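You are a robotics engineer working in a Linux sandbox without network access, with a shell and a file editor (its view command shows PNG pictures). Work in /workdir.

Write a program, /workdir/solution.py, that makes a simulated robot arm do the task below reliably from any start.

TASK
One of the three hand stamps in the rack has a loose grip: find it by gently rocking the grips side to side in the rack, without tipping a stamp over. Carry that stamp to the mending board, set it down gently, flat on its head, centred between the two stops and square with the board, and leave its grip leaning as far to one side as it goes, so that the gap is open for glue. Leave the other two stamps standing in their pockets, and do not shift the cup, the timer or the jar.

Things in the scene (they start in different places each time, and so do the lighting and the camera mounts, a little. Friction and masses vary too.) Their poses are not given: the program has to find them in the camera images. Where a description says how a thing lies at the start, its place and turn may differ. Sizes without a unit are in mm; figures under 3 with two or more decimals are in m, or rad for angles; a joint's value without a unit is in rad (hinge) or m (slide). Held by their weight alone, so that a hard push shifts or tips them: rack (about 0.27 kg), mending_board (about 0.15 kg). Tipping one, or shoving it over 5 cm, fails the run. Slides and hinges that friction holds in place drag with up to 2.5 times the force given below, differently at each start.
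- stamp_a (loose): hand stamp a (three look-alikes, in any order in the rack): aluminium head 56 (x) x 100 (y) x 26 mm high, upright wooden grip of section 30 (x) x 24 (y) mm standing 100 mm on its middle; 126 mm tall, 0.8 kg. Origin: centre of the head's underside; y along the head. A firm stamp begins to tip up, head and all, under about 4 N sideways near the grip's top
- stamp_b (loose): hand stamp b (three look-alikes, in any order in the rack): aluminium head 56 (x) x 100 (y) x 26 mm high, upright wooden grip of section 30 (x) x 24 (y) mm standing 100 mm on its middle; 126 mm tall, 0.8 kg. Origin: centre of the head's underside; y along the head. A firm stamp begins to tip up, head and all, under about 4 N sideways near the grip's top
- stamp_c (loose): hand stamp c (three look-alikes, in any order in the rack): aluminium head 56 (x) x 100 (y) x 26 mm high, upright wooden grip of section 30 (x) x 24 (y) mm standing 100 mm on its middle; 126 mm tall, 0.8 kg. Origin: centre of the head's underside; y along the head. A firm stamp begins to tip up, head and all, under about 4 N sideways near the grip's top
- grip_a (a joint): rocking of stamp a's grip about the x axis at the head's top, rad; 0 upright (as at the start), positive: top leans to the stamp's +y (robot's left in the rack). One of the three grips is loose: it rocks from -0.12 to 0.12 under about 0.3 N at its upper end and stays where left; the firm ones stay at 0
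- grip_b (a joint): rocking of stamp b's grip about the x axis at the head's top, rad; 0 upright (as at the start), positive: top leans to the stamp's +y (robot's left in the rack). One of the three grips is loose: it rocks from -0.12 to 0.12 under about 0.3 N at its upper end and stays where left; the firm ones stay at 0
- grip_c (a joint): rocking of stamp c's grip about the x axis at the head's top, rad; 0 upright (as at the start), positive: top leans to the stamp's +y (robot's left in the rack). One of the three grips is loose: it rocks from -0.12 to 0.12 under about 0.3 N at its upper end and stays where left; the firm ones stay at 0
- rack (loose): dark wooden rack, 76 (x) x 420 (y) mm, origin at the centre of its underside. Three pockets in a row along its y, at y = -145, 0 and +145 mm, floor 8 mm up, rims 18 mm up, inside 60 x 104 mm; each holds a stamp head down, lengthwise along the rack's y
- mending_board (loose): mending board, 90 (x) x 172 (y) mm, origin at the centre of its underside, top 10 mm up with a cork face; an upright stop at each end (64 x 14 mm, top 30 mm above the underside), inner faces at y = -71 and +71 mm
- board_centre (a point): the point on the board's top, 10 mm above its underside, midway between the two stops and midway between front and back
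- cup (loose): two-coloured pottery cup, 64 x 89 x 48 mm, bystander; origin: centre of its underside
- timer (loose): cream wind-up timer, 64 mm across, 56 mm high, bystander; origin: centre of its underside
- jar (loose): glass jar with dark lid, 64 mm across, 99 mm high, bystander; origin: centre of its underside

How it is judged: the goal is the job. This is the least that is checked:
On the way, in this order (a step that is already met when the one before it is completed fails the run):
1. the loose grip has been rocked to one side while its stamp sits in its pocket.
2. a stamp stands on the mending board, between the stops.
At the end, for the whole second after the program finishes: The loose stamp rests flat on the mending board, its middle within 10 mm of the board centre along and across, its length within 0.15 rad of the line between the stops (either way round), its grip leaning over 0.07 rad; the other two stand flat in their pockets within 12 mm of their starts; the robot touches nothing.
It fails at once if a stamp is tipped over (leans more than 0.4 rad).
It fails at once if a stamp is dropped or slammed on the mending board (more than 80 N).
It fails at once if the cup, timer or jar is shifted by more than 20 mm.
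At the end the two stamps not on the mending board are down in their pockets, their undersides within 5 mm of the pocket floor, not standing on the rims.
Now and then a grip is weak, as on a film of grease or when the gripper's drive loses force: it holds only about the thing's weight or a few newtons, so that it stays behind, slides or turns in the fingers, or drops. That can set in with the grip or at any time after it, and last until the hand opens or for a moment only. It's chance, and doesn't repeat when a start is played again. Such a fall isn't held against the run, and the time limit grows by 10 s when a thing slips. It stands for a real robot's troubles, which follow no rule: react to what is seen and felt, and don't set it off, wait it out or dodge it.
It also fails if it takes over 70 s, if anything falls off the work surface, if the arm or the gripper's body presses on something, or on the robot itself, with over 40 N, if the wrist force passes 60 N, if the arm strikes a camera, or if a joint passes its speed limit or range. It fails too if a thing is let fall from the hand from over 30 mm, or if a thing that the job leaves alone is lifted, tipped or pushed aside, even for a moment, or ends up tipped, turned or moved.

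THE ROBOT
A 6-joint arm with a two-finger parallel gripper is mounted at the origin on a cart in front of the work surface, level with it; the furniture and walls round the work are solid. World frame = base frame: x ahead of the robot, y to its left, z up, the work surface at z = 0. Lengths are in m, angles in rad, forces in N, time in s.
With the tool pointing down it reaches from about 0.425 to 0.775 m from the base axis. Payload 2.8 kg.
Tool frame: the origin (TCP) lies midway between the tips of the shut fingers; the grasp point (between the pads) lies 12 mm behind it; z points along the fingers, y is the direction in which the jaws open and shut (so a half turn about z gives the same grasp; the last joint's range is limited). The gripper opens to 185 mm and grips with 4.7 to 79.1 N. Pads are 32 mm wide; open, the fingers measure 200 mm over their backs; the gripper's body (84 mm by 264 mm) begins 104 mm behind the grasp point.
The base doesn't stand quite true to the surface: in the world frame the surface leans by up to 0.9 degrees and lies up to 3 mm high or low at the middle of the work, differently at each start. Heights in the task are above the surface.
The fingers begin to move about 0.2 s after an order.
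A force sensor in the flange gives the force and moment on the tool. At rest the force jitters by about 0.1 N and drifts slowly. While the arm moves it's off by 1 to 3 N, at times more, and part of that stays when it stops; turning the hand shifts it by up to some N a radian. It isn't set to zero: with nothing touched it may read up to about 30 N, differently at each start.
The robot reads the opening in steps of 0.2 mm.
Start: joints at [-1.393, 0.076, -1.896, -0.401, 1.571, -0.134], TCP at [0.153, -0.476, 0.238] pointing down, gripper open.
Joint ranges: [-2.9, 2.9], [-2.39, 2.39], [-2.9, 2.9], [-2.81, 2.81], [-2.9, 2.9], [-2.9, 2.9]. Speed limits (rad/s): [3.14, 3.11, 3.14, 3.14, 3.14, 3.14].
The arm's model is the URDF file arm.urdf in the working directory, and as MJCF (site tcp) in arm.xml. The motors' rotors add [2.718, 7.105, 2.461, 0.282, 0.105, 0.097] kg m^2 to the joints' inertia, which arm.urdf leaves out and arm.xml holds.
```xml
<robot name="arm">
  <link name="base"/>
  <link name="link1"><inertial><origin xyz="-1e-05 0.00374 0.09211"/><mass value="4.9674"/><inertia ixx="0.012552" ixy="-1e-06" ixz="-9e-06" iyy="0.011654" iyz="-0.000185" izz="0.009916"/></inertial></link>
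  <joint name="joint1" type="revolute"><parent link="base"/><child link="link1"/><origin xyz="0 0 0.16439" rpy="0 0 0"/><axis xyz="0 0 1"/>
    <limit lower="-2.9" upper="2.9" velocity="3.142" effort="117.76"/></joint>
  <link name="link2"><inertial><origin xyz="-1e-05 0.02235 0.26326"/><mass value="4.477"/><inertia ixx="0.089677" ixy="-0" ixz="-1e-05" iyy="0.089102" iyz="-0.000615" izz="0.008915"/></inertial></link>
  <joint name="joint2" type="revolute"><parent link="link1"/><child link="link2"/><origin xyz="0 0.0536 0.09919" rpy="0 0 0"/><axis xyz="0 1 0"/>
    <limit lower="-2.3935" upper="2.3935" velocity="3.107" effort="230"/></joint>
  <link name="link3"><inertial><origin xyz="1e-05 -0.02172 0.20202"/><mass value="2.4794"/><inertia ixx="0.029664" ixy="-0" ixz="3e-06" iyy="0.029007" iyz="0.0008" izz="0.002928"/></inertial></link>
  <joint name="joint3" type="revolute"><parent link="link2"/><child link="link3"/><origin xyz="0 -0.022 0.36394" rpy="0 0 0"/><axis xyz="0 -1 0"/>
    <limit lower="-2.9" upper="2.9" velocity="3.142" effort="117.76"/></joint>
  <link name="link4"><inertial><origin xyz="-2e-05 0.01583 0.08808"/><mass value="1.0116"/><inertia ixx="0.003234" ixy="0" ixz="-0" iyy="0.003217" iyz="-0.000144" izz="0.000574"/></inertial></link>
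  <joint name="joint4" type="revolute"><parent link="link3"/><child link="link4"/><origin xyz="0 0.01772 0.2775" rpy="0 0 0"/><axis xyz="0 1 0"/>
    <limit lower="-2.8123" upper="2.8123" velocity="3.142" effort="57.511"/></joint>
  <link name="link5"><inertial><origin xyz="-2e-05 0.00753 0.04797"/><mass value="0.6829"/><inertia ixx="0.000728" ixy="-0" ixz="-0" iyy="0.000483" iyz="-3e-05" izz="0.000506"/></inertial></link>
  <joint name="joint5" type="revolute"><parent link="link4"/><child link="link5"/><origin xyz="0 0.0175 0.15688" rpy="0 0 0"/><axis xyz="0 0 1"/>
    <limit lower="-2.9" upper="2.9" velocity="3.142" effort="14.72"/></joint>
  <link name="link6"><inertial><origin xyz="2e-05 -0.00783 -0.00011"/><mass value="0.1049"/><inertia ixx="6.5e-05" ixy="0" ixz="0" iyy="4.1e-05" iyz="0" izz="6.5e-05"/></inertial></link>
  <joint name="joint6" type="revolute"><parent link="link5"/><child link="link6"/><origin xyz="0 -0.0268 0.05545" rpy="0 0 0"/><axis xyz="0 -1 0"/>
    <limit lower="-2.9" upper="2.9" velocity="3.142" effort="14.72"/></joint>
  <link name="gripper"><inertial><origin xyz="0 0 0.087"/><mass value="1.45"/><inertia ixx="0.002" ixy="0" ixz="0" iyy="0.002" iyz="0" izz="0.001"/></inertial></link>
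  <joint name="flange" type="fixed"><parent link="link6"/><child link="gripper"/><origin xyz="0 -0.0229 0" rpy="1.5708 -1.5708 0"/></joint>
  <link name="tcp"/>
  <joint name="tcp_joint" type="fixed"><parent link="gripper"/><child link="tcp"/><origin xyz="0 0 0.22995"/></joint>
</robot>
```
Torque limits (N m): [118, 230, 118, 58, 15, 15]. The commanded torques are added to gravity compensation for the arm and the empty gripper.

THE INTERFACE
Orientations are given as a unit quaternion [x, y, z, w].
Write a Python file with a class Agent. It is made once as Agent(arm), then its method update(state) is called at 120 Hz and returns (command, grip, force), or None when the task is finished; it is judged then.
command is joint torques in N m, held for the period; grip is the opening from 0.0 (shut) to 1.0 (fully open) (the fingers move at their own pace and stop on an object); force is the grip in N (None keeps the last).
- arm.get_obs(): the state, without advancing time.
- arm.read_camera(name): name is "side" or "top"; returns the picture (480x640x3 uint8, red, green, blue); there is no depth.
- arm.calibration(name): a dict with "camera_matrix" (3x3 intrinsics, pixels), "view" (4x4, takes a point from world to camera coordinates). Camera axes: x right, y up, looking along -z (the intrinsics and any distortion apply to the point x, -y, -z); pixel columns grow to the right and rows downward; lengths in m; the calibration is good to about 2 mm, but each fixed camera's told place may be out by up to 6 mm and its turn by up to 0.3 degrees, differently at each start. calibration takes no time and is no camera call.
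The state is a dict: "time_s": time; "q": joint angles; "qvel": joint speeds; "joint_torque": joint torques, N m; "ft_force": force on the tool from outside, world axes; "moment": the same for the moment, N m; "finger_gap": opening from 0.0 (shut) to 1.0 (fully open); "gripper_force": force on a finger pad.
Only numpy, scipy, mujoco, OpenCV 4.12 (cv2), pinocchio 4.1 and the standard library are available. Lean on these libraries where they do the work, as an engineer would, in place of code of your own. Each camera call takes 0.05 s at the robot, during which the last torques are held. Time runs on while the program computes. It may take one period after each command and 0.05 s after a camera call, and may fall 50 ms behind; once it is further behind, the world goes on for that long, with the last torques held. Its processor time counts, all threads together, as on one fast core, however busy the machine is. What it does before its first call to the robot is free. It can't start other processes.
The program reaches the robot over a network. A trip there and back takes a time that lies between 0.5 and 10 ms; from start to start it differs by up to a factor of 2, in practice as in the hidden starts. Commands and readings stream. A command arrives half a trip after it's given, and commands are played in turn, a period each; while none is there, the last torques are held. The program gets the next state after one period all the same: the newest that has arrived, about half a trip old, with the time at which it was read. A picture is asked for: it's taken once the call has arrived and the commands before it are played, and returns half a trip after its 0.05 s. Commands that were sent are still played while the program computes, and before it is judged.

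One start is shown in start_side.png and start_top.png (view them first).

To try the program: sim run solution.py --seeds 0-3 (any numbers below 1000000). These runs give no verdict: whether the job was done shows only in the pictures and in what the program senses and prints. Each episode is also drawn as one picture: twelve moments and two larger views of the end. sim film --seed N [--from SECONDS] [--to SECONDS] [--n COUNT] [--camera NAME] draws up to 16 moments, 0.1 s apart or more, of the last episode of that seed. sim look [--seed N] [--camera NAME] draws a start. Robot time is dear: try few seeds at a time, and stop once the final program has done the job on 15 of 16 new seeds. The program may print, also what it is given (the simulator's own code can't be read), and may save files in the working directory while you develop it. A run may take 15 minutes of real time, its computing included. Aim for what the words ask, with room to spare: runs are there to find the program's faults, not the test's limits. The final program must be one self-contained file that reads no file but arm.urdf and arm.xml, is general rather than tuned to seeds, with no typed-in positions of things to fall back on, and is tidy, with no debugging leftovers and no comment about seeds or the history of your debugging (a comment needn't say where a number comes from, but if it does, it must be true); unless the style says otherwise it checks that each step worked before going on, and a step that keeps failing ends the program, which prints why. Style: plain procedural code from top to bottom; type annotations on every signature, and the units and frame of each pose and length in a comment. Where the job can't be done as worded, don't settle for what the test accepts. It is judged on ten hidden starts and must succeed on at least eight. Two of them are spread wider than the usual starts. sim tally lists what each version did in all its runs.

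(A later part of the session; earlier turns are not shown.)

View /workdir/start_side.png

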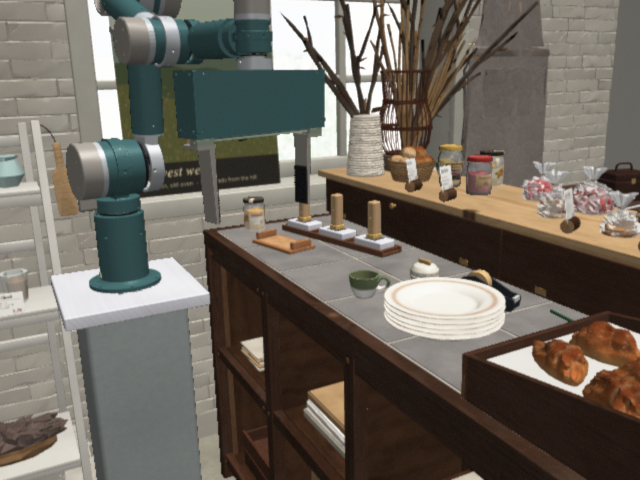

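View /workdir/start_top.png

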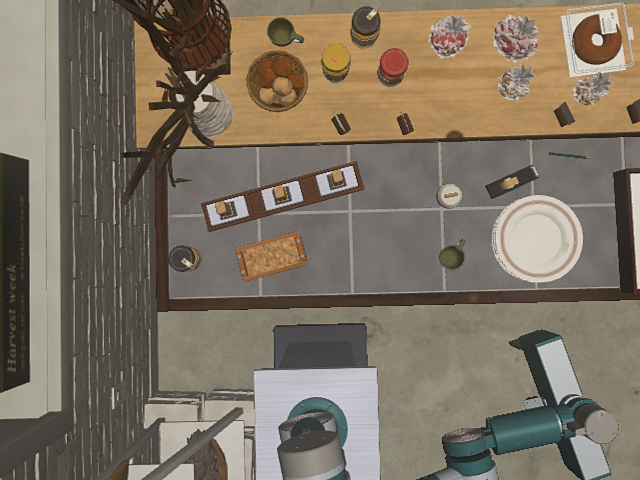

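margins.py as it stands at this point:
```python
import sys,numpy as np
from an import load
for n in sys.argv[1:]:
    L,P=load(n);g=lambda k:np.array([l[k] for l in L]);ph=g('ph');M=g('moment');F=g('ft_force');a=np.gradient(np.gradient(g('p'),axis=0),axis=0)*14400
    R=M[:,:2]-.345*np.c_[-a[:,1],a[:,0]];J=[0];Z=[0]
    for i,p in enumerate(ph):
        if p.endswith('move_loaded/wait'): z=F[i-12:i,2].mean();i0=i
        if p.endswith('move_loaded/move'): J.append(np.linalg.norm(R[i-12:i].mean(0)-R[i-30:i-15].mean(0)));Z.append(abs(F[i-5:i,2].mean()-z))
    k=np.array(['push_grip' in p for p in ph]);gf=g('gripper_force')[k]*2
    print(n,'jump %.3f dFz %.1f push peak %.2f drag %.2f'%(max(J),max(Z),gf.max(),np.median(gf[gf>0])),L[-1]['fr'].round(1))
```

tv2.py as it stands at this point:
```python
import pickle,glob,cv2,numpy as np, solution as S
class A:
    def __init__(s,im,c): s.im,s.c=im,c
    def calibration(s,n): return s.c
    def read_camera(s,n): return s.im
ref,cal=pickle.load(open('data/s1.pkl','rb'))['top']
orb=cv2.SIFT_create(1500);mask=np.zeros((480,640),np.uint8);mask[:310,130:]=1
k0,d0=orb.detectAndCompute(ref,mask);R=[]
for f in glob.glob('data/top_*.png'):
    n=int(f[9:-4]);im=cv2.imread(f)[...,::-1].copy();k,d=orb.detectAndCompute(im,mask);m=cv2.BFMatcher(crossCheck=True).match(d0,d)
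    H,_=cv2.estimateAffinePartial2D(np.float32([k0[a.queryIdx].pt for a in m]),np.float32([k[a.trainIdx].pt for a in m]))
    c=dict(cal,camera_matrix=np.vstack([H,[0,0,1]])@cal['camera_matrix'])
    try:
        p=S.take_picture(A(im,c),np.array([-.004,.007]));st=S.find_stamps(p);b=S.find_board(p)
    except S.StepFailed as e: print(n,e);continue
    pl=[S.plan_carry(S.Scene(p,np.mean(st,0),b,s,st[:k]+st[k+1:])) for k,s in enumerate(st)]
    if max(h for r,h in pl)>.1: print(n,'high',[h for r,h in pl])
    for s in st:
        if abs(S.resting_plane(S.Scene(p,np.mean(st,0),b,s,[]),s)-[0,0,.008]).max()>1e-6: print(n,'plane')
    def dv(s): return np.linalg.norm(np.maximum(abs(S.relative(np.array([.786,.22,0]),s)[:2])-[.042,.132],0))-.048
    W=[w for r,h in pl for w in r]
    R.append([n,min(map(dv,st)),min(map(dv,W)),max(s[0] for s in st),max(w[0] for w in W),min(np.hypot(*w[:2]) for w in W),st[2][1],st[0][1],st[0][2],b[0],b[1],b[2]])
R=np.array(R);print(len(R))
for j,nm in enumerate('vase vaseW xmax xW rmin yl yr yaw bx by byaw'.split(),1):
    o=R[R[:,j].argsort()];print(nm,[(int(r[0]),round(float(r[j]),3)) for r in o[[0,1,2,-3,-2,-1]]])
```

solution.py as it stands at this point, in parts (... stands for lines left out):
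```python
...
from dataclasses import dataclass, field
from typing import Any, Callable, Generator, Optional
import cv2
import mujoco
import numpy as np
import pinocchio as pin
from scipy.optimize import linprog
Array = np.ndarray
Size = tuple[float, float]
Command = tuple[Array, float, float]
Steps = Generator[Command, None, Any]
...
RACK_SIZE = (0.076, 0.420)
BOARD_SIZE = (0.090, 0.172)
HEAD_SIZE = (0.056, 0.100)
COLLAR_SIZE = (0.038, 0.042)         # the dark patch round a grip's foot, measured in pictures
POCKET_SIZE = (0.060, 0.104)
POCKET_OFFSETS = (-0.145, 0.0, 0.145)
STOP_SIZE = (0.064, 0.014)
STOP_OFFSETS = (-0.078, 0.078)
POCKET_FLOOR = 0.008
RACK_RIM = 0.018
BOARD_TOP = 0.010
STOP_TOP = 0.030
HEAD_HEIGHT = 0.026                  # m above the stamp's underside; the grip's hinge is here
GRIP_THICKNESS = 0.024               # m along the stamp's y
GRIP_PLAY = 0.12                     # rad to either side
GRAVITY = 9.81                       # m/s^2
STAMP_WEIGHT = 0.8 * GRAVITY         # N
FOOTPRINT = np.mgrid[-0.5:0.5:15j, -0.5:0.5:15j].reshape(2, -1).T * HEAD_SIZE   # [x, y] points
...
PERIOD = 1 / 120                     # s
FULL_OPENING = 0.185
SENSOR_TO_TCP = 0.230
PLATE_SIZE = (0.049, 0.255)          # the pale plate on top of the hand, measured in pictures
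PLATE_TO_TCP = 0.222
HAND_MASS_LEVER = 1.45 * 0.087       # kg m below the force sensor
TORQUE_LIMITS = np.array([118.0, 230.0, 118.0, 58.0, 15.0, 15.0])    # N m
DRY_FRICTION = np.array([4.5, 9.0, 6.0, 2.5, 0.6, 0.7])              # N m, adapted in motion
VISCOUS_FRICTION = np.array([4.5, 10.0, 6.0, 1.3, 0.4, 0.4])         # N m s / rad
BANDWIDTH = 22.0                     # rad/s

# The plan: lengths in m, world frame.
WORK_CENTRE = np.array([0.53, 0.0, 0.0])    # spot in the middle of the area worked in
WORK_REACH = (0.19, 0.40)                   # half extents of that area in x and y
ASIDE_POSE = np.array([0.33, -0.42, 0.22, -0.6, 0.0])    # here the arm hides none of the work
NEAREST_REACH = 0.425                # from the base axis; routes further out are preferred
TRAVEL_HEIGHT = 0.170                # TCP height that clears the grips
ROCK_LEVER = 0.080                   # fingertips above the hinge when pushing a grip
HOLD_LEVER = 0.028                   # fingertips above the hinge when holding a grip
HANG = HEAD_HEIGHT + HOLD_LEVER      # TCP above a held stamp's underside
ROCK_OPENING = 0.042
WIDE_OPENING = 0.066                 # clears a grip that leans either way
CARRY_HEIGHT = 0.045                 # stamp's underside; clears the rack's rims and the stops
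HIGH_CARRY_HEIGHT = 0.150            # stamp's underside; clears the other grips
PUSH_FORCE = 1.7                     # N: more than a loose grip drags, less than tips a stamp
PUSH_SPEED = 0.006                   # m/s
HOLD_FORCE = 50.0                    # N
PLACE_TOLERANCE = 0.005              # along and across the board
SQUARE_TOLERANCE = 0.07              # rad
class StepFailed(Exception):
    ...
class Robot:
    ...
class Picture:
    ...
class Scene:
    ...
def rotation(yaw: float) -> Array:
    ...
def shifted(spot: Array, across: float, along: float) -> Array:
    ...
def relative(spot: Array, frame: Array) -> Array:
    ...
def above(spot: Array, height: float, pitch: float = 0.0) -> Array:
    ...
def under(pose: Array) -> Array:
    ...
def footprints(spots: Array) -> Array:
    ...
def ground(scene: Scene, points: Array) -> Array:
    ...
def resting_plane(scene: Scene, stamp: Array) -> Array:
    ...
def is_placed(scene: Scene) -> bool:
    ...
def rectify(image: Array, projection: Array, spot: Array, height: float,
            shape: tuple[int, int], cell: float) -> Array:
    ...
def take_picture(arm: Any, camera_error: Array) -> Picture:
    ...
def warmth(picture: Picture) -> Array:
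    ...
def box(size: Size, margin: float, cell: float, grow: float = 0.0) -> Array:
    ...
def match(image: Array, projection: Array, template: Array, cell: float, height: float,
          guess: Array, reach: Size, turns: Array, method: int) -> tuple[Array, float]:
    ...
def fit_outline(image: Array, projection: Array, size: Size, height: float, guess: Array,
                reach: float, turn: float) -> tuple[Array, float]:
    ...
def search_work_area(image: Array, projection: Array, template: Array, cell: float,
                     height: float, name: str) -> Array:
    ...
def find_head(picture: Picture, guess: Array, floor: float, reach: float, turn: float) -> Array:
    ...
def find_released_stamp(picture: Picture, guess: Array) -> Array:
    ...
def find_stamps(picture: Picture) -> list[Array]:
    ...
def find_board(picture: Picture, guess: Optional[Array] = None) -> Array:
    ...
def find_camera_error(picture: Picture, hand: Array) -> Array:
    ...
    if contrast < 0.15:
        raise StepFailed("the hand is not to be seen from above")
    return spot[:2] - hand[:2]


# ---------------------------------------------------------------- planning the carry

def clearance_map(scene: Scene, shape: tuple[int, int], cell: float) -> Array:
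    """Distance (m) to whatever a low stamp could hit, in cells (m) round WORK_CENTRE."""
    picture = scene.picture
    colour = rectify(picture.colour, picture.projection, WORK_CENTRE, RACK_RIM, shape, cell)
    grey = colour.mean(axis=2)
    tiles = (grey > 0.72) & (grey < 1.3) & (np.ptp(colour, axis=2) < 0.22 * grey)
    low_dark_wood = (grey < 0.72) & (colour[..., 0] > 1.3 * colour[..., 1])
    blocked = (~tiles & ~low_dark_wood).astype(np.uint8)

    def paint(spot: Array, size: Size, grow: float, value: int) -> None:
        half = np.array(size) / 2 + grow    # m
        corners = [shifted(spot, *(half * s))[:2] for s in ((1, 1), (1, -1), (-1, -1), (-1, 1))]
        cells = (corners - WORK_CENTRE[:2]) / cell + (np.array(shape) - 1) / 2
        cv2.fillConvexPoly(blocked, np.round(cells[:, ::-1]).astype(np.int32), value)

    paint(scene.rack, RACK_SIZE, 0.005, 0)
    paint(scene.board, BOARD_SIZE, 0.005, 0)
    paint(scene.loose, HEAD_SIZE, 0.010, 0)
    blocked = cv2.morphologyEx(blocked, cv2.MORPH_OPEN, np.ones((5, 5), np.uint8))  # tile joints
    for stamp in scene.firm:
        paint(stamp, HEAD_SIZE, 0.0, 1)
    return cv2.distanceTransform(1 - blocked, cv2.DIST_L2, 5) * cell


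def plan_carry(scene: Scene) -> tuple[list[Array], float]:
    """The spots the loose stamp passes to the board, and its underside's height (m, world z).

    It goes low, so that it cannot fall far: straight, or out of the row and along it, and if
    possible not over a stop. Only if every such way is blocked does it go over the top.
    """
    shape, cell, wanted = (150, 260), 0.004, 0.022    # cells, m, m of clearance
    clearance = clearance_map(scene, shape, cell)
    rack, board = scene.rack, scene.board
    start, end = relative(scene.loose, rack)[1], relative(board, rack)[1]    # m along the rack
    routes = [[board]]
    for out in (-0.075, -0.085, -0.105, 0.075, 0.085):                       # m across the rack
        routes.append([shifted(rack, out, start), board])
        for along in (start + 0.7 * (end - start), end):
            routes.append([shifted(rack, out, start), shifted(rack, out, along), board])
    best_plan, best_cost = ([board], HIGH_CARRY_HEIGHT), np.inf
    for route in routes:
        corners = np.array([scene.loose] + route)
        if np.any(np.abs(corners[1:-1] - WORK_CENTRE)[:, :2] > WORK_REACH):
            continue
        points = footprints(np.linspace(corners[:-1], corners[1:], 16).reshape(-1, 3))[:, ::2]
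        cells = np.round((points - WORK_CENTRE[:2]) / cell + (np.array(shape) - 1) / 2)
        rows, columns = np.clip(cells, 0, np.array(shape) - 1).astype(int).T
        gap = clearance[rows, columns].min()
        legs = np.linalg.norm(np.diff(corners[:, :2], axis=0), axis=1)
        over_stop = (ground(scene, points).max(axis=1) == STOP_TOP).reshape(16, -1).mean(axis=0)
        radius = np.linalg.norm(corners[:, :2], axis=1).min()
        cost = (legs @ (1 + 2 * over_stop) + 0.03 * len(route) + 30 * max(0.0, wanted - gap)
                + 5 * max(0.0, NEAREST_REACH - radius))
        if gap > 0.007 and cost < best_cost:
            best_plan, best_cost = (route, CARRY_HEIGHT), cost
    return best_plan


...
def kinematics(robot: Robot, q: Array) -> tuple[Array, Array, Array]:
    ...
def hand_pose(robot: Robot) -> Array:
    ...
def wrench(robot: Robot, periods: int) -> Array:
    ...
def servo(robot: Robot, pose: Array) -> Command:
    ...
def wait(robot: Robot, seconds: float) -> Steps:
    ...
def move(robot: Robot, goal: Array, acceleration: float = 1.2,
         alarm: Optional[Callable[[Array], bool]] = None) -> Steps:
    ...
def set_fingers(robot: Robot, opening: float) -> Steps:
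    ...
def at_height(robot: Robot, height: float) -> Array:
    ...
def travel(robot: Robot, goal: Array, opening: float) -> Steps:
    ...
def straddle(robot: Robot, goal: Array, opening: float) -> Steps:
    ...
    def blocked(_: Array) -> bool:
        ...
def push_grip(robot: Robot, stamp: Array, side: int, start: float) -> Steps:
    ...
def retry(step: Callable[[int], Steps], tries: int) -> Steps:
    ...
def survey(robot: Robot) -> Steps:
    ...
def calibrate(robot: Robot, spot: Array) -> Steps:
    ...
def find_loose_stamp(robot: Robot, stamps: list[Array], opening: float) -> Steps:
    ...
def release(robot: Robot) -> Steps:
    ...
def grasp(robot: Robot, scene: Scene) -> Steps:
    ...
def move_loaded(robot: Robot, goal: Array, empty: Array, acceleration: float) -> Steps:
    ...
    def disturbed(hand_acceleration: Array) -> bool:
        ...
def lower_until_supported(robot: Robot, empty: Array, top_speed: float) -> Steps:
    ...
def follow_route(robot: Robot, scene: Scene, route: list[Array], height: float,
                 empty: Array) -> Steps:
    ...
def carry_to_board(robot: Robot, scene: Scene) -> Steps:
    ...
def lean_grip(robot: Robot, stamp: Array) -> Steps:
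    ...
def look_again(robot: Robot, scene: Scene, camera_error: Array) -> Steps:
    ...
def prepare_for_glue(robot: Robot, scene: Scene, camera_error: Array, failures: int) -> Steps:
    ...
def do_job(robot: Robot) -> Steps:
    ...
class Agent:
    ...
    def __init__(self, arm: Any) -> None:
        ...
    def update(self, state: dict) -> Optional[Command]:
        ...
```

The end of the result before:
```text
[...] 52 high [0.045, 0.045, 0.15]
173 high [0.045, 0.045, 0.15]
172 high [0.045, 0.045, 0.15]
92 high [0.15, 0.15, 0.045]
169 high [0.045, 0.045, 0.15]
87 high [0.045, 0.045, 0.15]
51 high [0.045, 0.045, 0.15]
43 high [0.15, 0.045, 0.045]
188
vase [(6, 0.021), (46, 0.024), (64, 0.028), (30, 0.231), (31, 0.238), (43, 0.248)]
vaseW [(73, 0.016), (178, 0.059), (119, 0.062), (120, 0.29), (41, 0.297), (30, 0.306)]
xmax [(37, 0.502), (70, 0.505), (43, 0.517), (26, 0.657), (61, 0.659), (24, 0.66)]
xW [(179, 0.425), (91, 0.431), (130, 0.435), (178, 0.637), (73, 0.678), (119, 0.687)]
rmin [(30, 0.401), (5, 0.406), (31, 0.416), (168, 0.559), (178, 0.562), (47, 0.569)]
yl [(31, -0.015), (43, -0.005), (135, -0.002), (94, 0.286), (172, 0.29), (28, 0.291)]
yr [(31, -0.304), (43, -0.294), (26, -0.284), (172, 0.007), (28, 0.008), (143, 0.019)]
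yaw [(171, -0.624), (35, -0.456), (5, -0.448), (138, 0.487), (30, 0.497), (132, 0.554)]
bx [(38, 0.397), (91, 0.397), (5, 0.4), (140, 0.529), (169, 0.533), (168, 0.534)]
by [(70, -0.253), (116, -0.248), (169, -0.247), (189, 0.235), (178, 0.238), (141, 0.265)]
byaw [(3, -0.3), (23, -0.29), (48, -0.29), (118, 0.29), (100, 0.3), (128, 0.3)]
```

```bash
cd /workdir; cat > tv3.py <<'E'
src=open('tv2.py').read().replace("glob.glob('data/top_*.png')","['data/top_%d.png'%i for i in (171,174,93,55,52,173,172,92,169,87,51,43)]").split('    for s in st:\n')[0]
out=[]
exec(src+'''
    k=int(np.argmax([h for r,h in pl]));sc=S.Scene(p,np.mean(st,0),b,st[k],st[:k]+st[k+1:]);cl=S.clearance_map(sc,(150,260),.004)
    v=S.rectify(im,p.projection,S.WORK_CENTRE,.018,(150,260),.004)[...,::-1].copy();v[cl==0,2]=255;v=cv2.resize(v,None,fx=2,fy=2)
    for s,(r,h) in zip(st,pl): cv2.polylines(v,[np.int32([((x[:2]-S.WORK_CENTRE[:2])/.002+[150,260])[::-1] for x in [s]+r])],False,(255,0,0) if h<.1 else (0,255,255))
    out.append(v[::-1,::-1])
''')
cv2.imwrite('m.png',np.vstack([np.hstack(out[i:i+3]) for i in range(0,12,3)]))
E
python3 tv3.py
```

View /workdir/m.png

```text
171 high [0.15, 0.045, 0.045]
174 high [0.045, 0.045, 0.15]
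93 high [0.15, 0.045, 0.045]
55 high [0.045, 0.045, 0.15]
52 high [0.045, 0.045, 0.15]
173 high [0.045, 0.045, 0.15]
172 high [0.045, 0.045, 0.15]
92 high [0.15, 0.15, 0.045]
169 high [0.045, 0.045, 0.15]
87 high [0.045, 0.045, 0.15]
51 high [0.045, 0.045, 0.15]
43 high [0.15, 0.045, 0.045]
```

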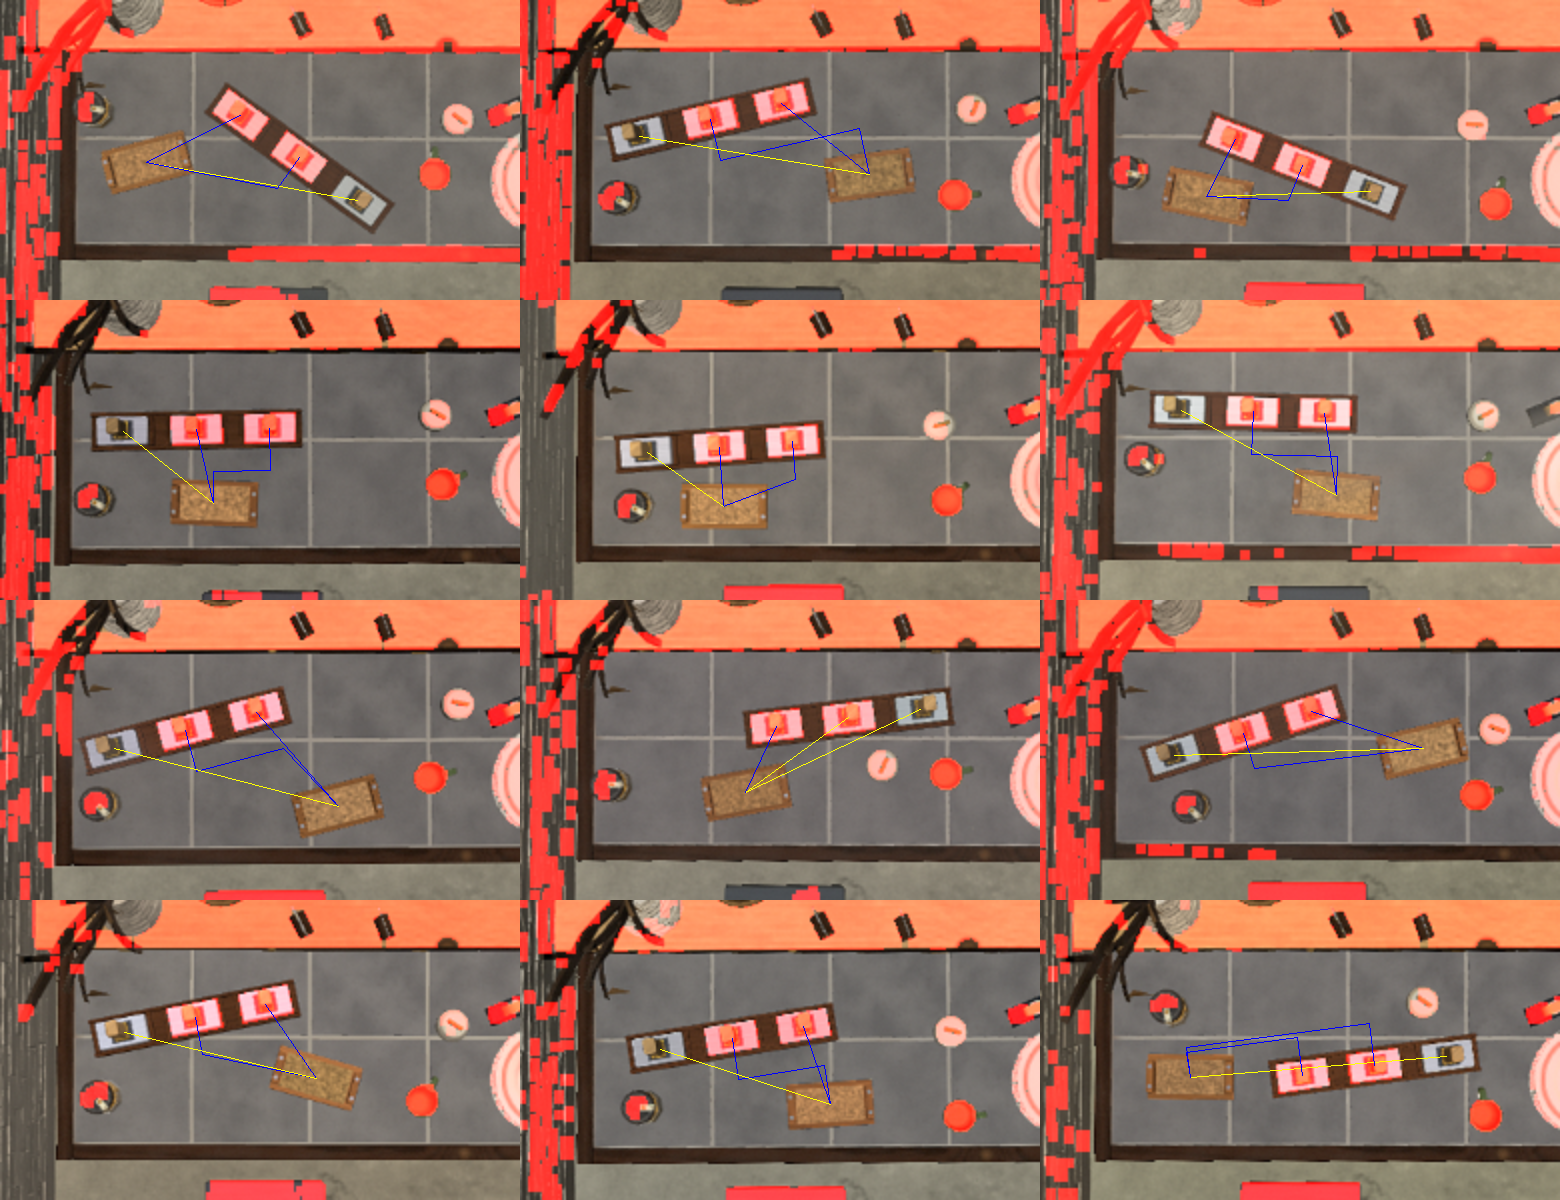

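```bash
cd /workdir; cat ed.py - > edit4.py <<'E'
between('def clearance_map(','def plan_carry','''def clearance_map(scene: Scene, shape: tuple[int, int], cell: float) -> Array:
    """Distance (m) to whatever a low stamp could hit, in cells (m) round WORK_CENTRE."""
    projection = scene.picture.projection
    red, green, blue = cv2.split(scene.picture.colour)
    tiles = (green > 0.8) & (green < 1.22) & (np.abs(red - blue) < 0.2 * green)
    low_dark_wood = (green < 0.8) & (red > 1.4 * green)
    blocked = (~tiles & ~low_dark_wood).astype(np.uint8)

    def paint(spot: Array, size: Size, grow: float, heights: tuple, value: int) -> None:
        """Fill the picture of a box between heights (m, world z), grown (m) on each side."""
        half = np.array(size) / 2 + grow
        pixels = np.array([projection @ [*shifted(spot, *(half * (i, j)))[:2], z, 1.0]
                           for i in (-1, 1) for j in (-1, 1) for z in heights])
        corners = np.round(pixels[:, :2] / pixels[:, 2:]).astype(np.int32)
        cv2.fillConvexPoly(blocked, cv2.convexHull(corners), value)

    paint(scene.rack, RACK_SIZE, 0.004, (0.0, RACK_RIM), 0)
    paint(scene.board, BOARD_SIZE, 0.004, (0.0, STOP_TOP), 0)
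    paint(scene.loose, HEAD_SIZE, 0.010, (0.0, HEAD_HEIGHT), 0)
    # Drop the thin tile joints, then fill the gaps that glass and labels leave in a thing.
    for operation, width in ((cv2.MORPH_OPEN, 3), (cv2.MORPH_CLOSE, 7), (cv2.MORPH_OPEN, 13)):
        disc = cv2.getStructuringElement(cv2.MORPH_ELLIPSE, (width, width))    # pixels
        blocked = cv2.morphologyEx(blocked, operation, disc)
    level = CARRY_HEIGHT + HEAD_HEIGHT    # m, world z
    for stamp in scene.firm:
        paint(stamp, HEAD_SIZE, -0.007, (level,), 1)    # the head's rim can be passed over
    free = rectify(1 - blocked, projection, WORK_CENTRE, level, shape, cell)
    return cv2.distanceTransform(free, cv2.DIST_L2, 5) * cell


''')
between('    for out in (-0.075','    best_plan, best_cost = (','''    for out in (-0.06, -0.075, -0.1, 0.06, 0.075):                           # m across the rack
        for first in (start, start + 0.03 * np.sign(end - start)):
            way_out = shifted(rack, out, first)
            routes += [[way_out, board], [way_out, shifted(rack, out, end), board]]
''')
rep('''        if np.any(np.abs(corners[1:-1] - WORK_CENTRE)[:, :2] > WORK_REACH):
''','''        if not all(ROUTE_BAND[0] < spot[0] < ROUTE_BAND[1] for spot in route[:-1]):
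''')
rep('gap > 0.007','gap > 0.010')
rep('(150, 260), 0.004, 0.022','(150, 260), 0.004, 0.024')
rep('NEAREST_REACH = 0.425 ','ROUTE_BAND = (0.36, 0.66)            # x range of detours: off the front edge and the back shelf\nNEAREST_REACH = 0.425 ')
open('solution.py','w').write(s)
E
python3 edit4.py; python3 tv2.py;  python3 tv.py 10 15; python3 tv3.py >/dev/null
```

View /workdir/m.png

```text
171 high [0.15, 0.045, 0.045]
78 high [0.045, 0.045, 0.15]
31 high [0.15, 0.045, 0.045]
160 high [0.045, 0.045, 0.15]
52 high [0.045, 0.045, 0.15]
88 high [0.045, 0.045, 0.15]
125 high [0.045, 0.045, 0.15]
173 high [0.045, 0.045, 0.15]
172 high [0.045, 0.045, 0.15]
92 high [0.15, 0.15, 0.045]
50 high [0.045, 0.045, 0.15]
169 high [0.045, 0.045, 0.15]
30 high [0.045, 0.045, 0.15]
119 high [0.045, 0.045, 0.15]
51 high [0.045, 0.045, 0.15]
43 high [0.15, 0.045, 0.045]
188
vase [(6, 0.021), (46, 0.024), (64, 0.028), (30, 0.231), (31, 0.238), (43, 0.248)]
vaseW [(178, 0.069), (137, 0.085), (61, 0.101), (41, 0.292), (5, 0.3), (30, 0.306)]
xmax [(37, 0.502), (70, 0.505), (43, 0.517), (26, 0.657), (61, 0.659), (24, 0.66)]
xW [(5, 0.404), (70, 0.428), (91, 0.434), (37, 0.606), (169, 0.609), (178, 0.627)]
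rmin [(93, 0.412), (5, 0.413), (59, 0.417), (168, 0.559), (178, 0.562), (47, 0.569)]
yl [(31, -0.015), (43, -0.005), (135, -0.002), (94, 0.286), (172, 0.29), (28, 0.291)]
yr [(31, -0.304), (43, -0.294), (26, -0.284), (172, 0.007), (28, 0.008), (143, 0.019)]
yaw [(171, -0.624), (35, -0.456), (5, -0.448), (138, 0.487), (30, 0.497), (132, 0.554)]
bx [(38, 0.397), (91, 0.397), (5, 0.4), (140, 0.529), (169, 0.533), (168, 0.534)]
by [(70, -0.253), (116, -0.248), (169, -0.247), (189, 0.235), (178, 0.238), (141, 0.265)]
byaw [(3, -0.3), (23, -0.29), (48, -0.29), (118, 0.29), (100, 0.3), (128, 0.3)]
10 0.083 0.017 ['S0.68', 0.98, 0.92, 0.95, 'S0.89', 0.7] [0.045, 0.045, 0.045]
11 0.085 0.018 ['S0.68', 1.09, 1.05, 1.05, 'S0.88', 0.7] [0.045, 0.045, 0.045]
12 0.081 0.017 ['S0.65', 1.31, 1.36, 1.33, 'S0.88', 0.69] [0.045, 0.045, 0.045]
13 0.08 0.014 ['S0.72', 1.04, 1.04, 1.04, 'S0.88', 0.74] [0.045, 0.045, 0.045]
14 0.077 0.013 ['S0.66', 1.07, 1.04, 1.03, 'S0.87', 0.72] [0.045, 0.045, 0.045]
```

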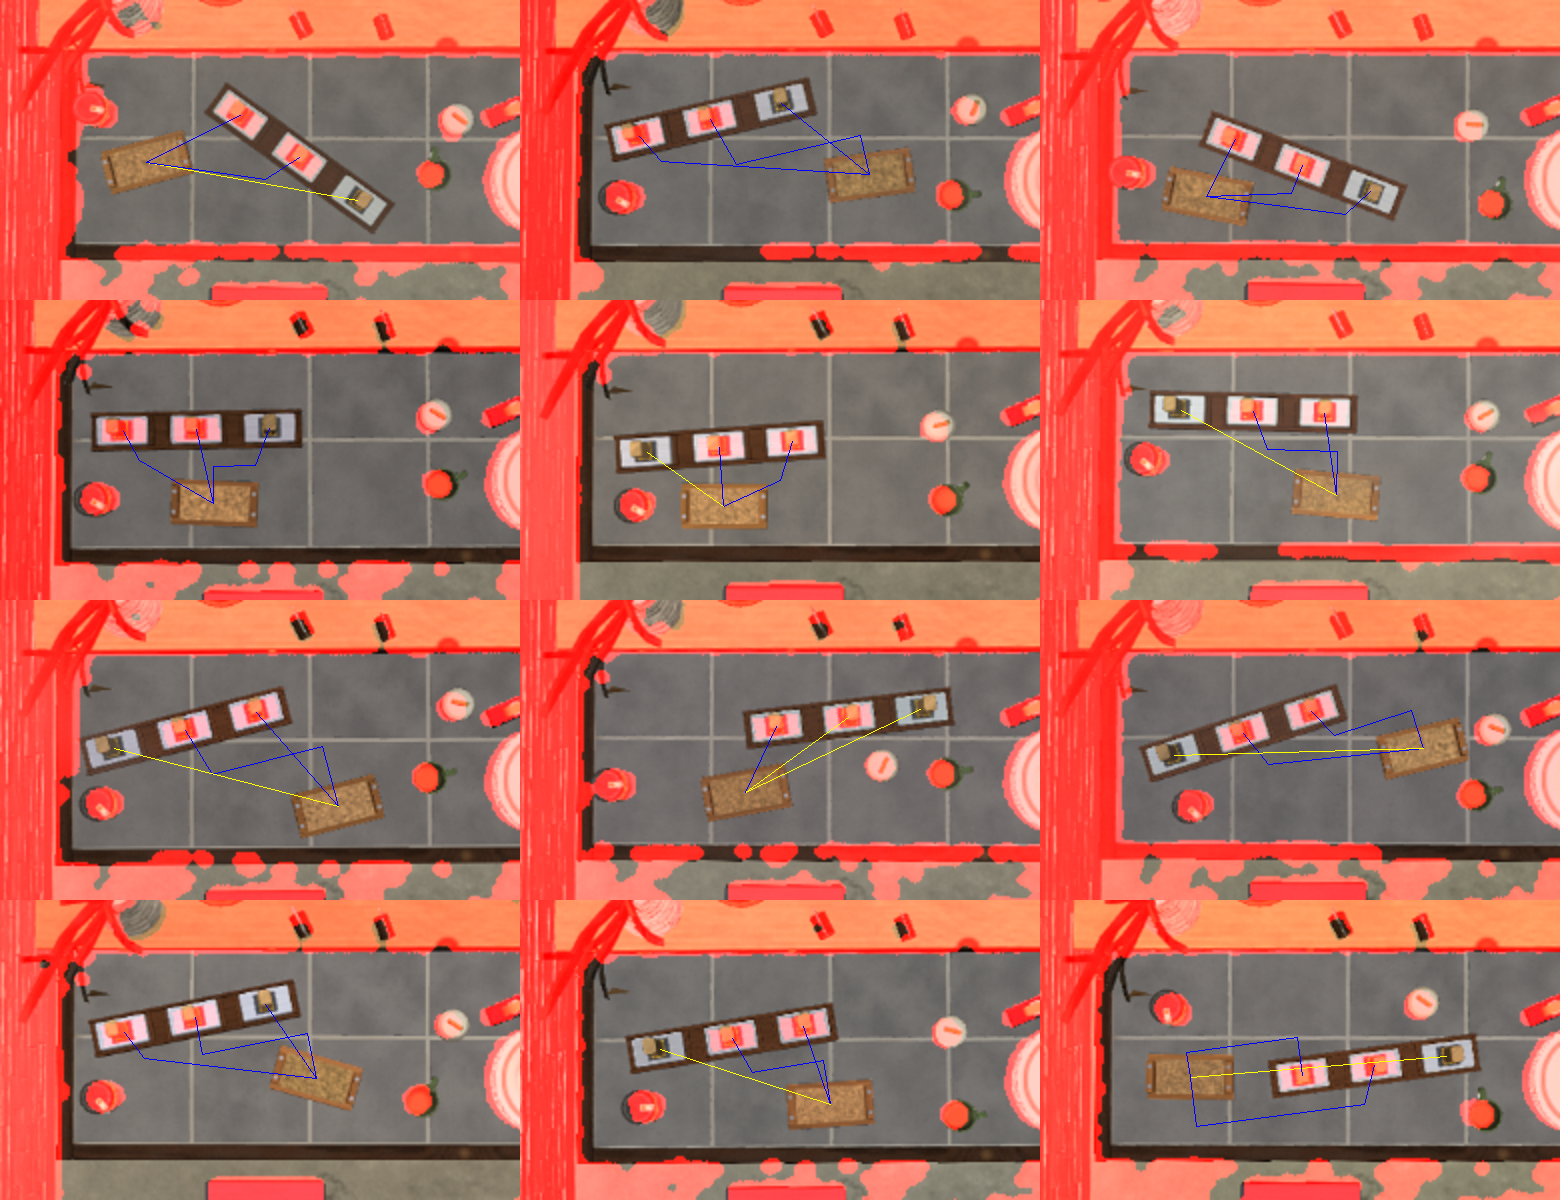

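```bash
cd /workdir; cat ed.py - > edit5.py <<'E'
between('    # Drop the thin tile joints','    level = CARRY','''    # Drop the thin tile joints and fill the gaps that glass and labels leave in a thing;
    # then keep only thick bodies and what is close to them, such as a handle.
    blocked = cv2.morphologyEx(blocked, cv2.MORPH_OPEN, disc(3))
    blocked = cv2.morphologyEx(blocked, cv2.MORPH_CLOSE, disc(7))
    blocked &= cv2.dilate(cv2.erode(blocked, disc(15)), disc(35))
''')
rep('def clearance_map(','''def disc(width: int) -> Array:
    """A round mask of a width in pixels."""
    return cv2.getStructuringElement(cv2.MORPH_ELLIPSE, (width, width))


def clearance_map(''')
open('solution.py','w').write(s)
E
python3 edit5.py; python3 tv2.py | grep -c high; python3 tv.py 10 15|head -2; python3 tv3.py >/dev/null; cat solution.py logtail.py > dev.py; sim run dev.py --seeds 6,46,92,171,172 | tee out.txt; python3 margins.py $(grep -o 'log_[0-9]*' out.txt | cut -c5-)
```

View /workdir/m.png

```text
20
10 0.073 0.018 ['S0.68', 0.98, 0.92, 0.95, 'S0.89', 0.7] [0.045, 0.045, 0.045]
11 0.072 0.018 ['S0.68', 1.09, 1.05, 1.05, 'S0.88', 0.7] [0.045, 0.045, 0.045]
seed 6: ran (40.08 s, 0.07 s of it while the program computed)
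  peaks (forces smoothed over 0.04 s; joint_speed as a share of its limit): {'wrist_N': 8.41, 'joint_speed': 0.51}
  printed:
    data/log_569561.pkl
    stamp 1 from the right: -0.2 mm of play
    stamp 2 from the right: -0.1 mm of play
    stamp 3 from the right: 19.3 mm of play
    grip leaned by about 0.12 rad
    off the centre: 0.3 mm across, -0.0 mm along, 0.01 rad
    done
seed 46: ran (37.26 s, 0.13 s of it while the program computed)
  peaks (forces smoothed over 0.04 s; joint_speed as a share of its limit): {'wrist_N': 8.41, 'joint_speed': 0.39}
  printed:
    data/log_731462.pkl
    stamp 1 from the right: -0.2 mm of play
    stamp 2 from the right: 19.7 mm of play
    grip leaned by about 0.13 rad
    off the centre: 1.2 mm across, 1.0 mm along, -0.00 rad
    done
seed 92: ran (31.57 s, 0.07 s of it while the program computed)
  peaks (forces smoothed over 0.04 s; joint_speed as a share of its limit): {'wrist_N': 7.78, 'joint_speed': 0.46}
  printed:
    data/log_620779.pkl
    stamp 1 from the right: 19.0 mm of play
    grip leaned by about 0.12 rad
    off the centre: 1.1 mm across, -0.1 mm along, 0.00 rad
    done
seed 171: ran (42.34 s, 0.12 s of it while the program computed)
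  peaks (forces smoothed over 0.04 s; joint_speed as a share of its limit): {'wrist_N': 8.08, 'joint_speed': 0.54}
  printed:
    data/log_624674.pkl
    stamp 1 from the right: -0.3 mm of play
    stamp 2 from the right: -0.3 mm of play
    stamp 3 from the right: 20.1 mm of play
    grip leaned by about 0.14 rad
    off the centre: 1.3 mm across, 0.9 mm along, -0.00 rad
    done
seed 172: ran (29.27 s, 0.07 s of it while the program computed)
  peaks (forces smoothed over 0.04 s; joint_speed as a share of its limit): {'wrist_N': 8.91, 'joint_speed': 0.51}
  printed:
    data/log_506275.pkl
    stamp 1 from the right: 19.8 mm of play
    grip leaned by about 0.13 rad
    off the centre: 1.1 mm across, -0.0 mm along, -0.00 rad
    done
seed 6 drawn, picture: /workdir/pics/film_29_6.png
seed 46 drawn, picture: /workdir/pics/film_29_46.png
seed 92 drawn, picture: /workdir/pics/film_29_92.png
seed 171 drawn, picture: /workdir/pics/film_29_171.png
seed 172 drawn, picture: /workdir/pics/film_29_172.png
5 run
569561 jump 0.031 dFz 1.3 push peak 2.21 drag 0.60 [4.9 9.4 6.4 2.7 0.6 0.7]
731462 jump 0.037 dFz 1.3 push peak 2.13 drag 0.66 [ 4.9 10.   6.6  2.7  0.7  0.7]
620779 jump 0.034 dFz 1.7 push peak 2.05 drag 0.55 [4.8 9.4 6.5 2.7 0.6 0.7]
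624674 jump 0.043 dFz 1.1 push peak 2.15 drag 0.57 [4.9 9.4 6.4 2.7 0.7 0.7]
506275 jump 0.041 dFz 1.6 push peak 1.88 drag 0.36 [4.9 9.5 6.5 2.7 0.7 0.7]
```

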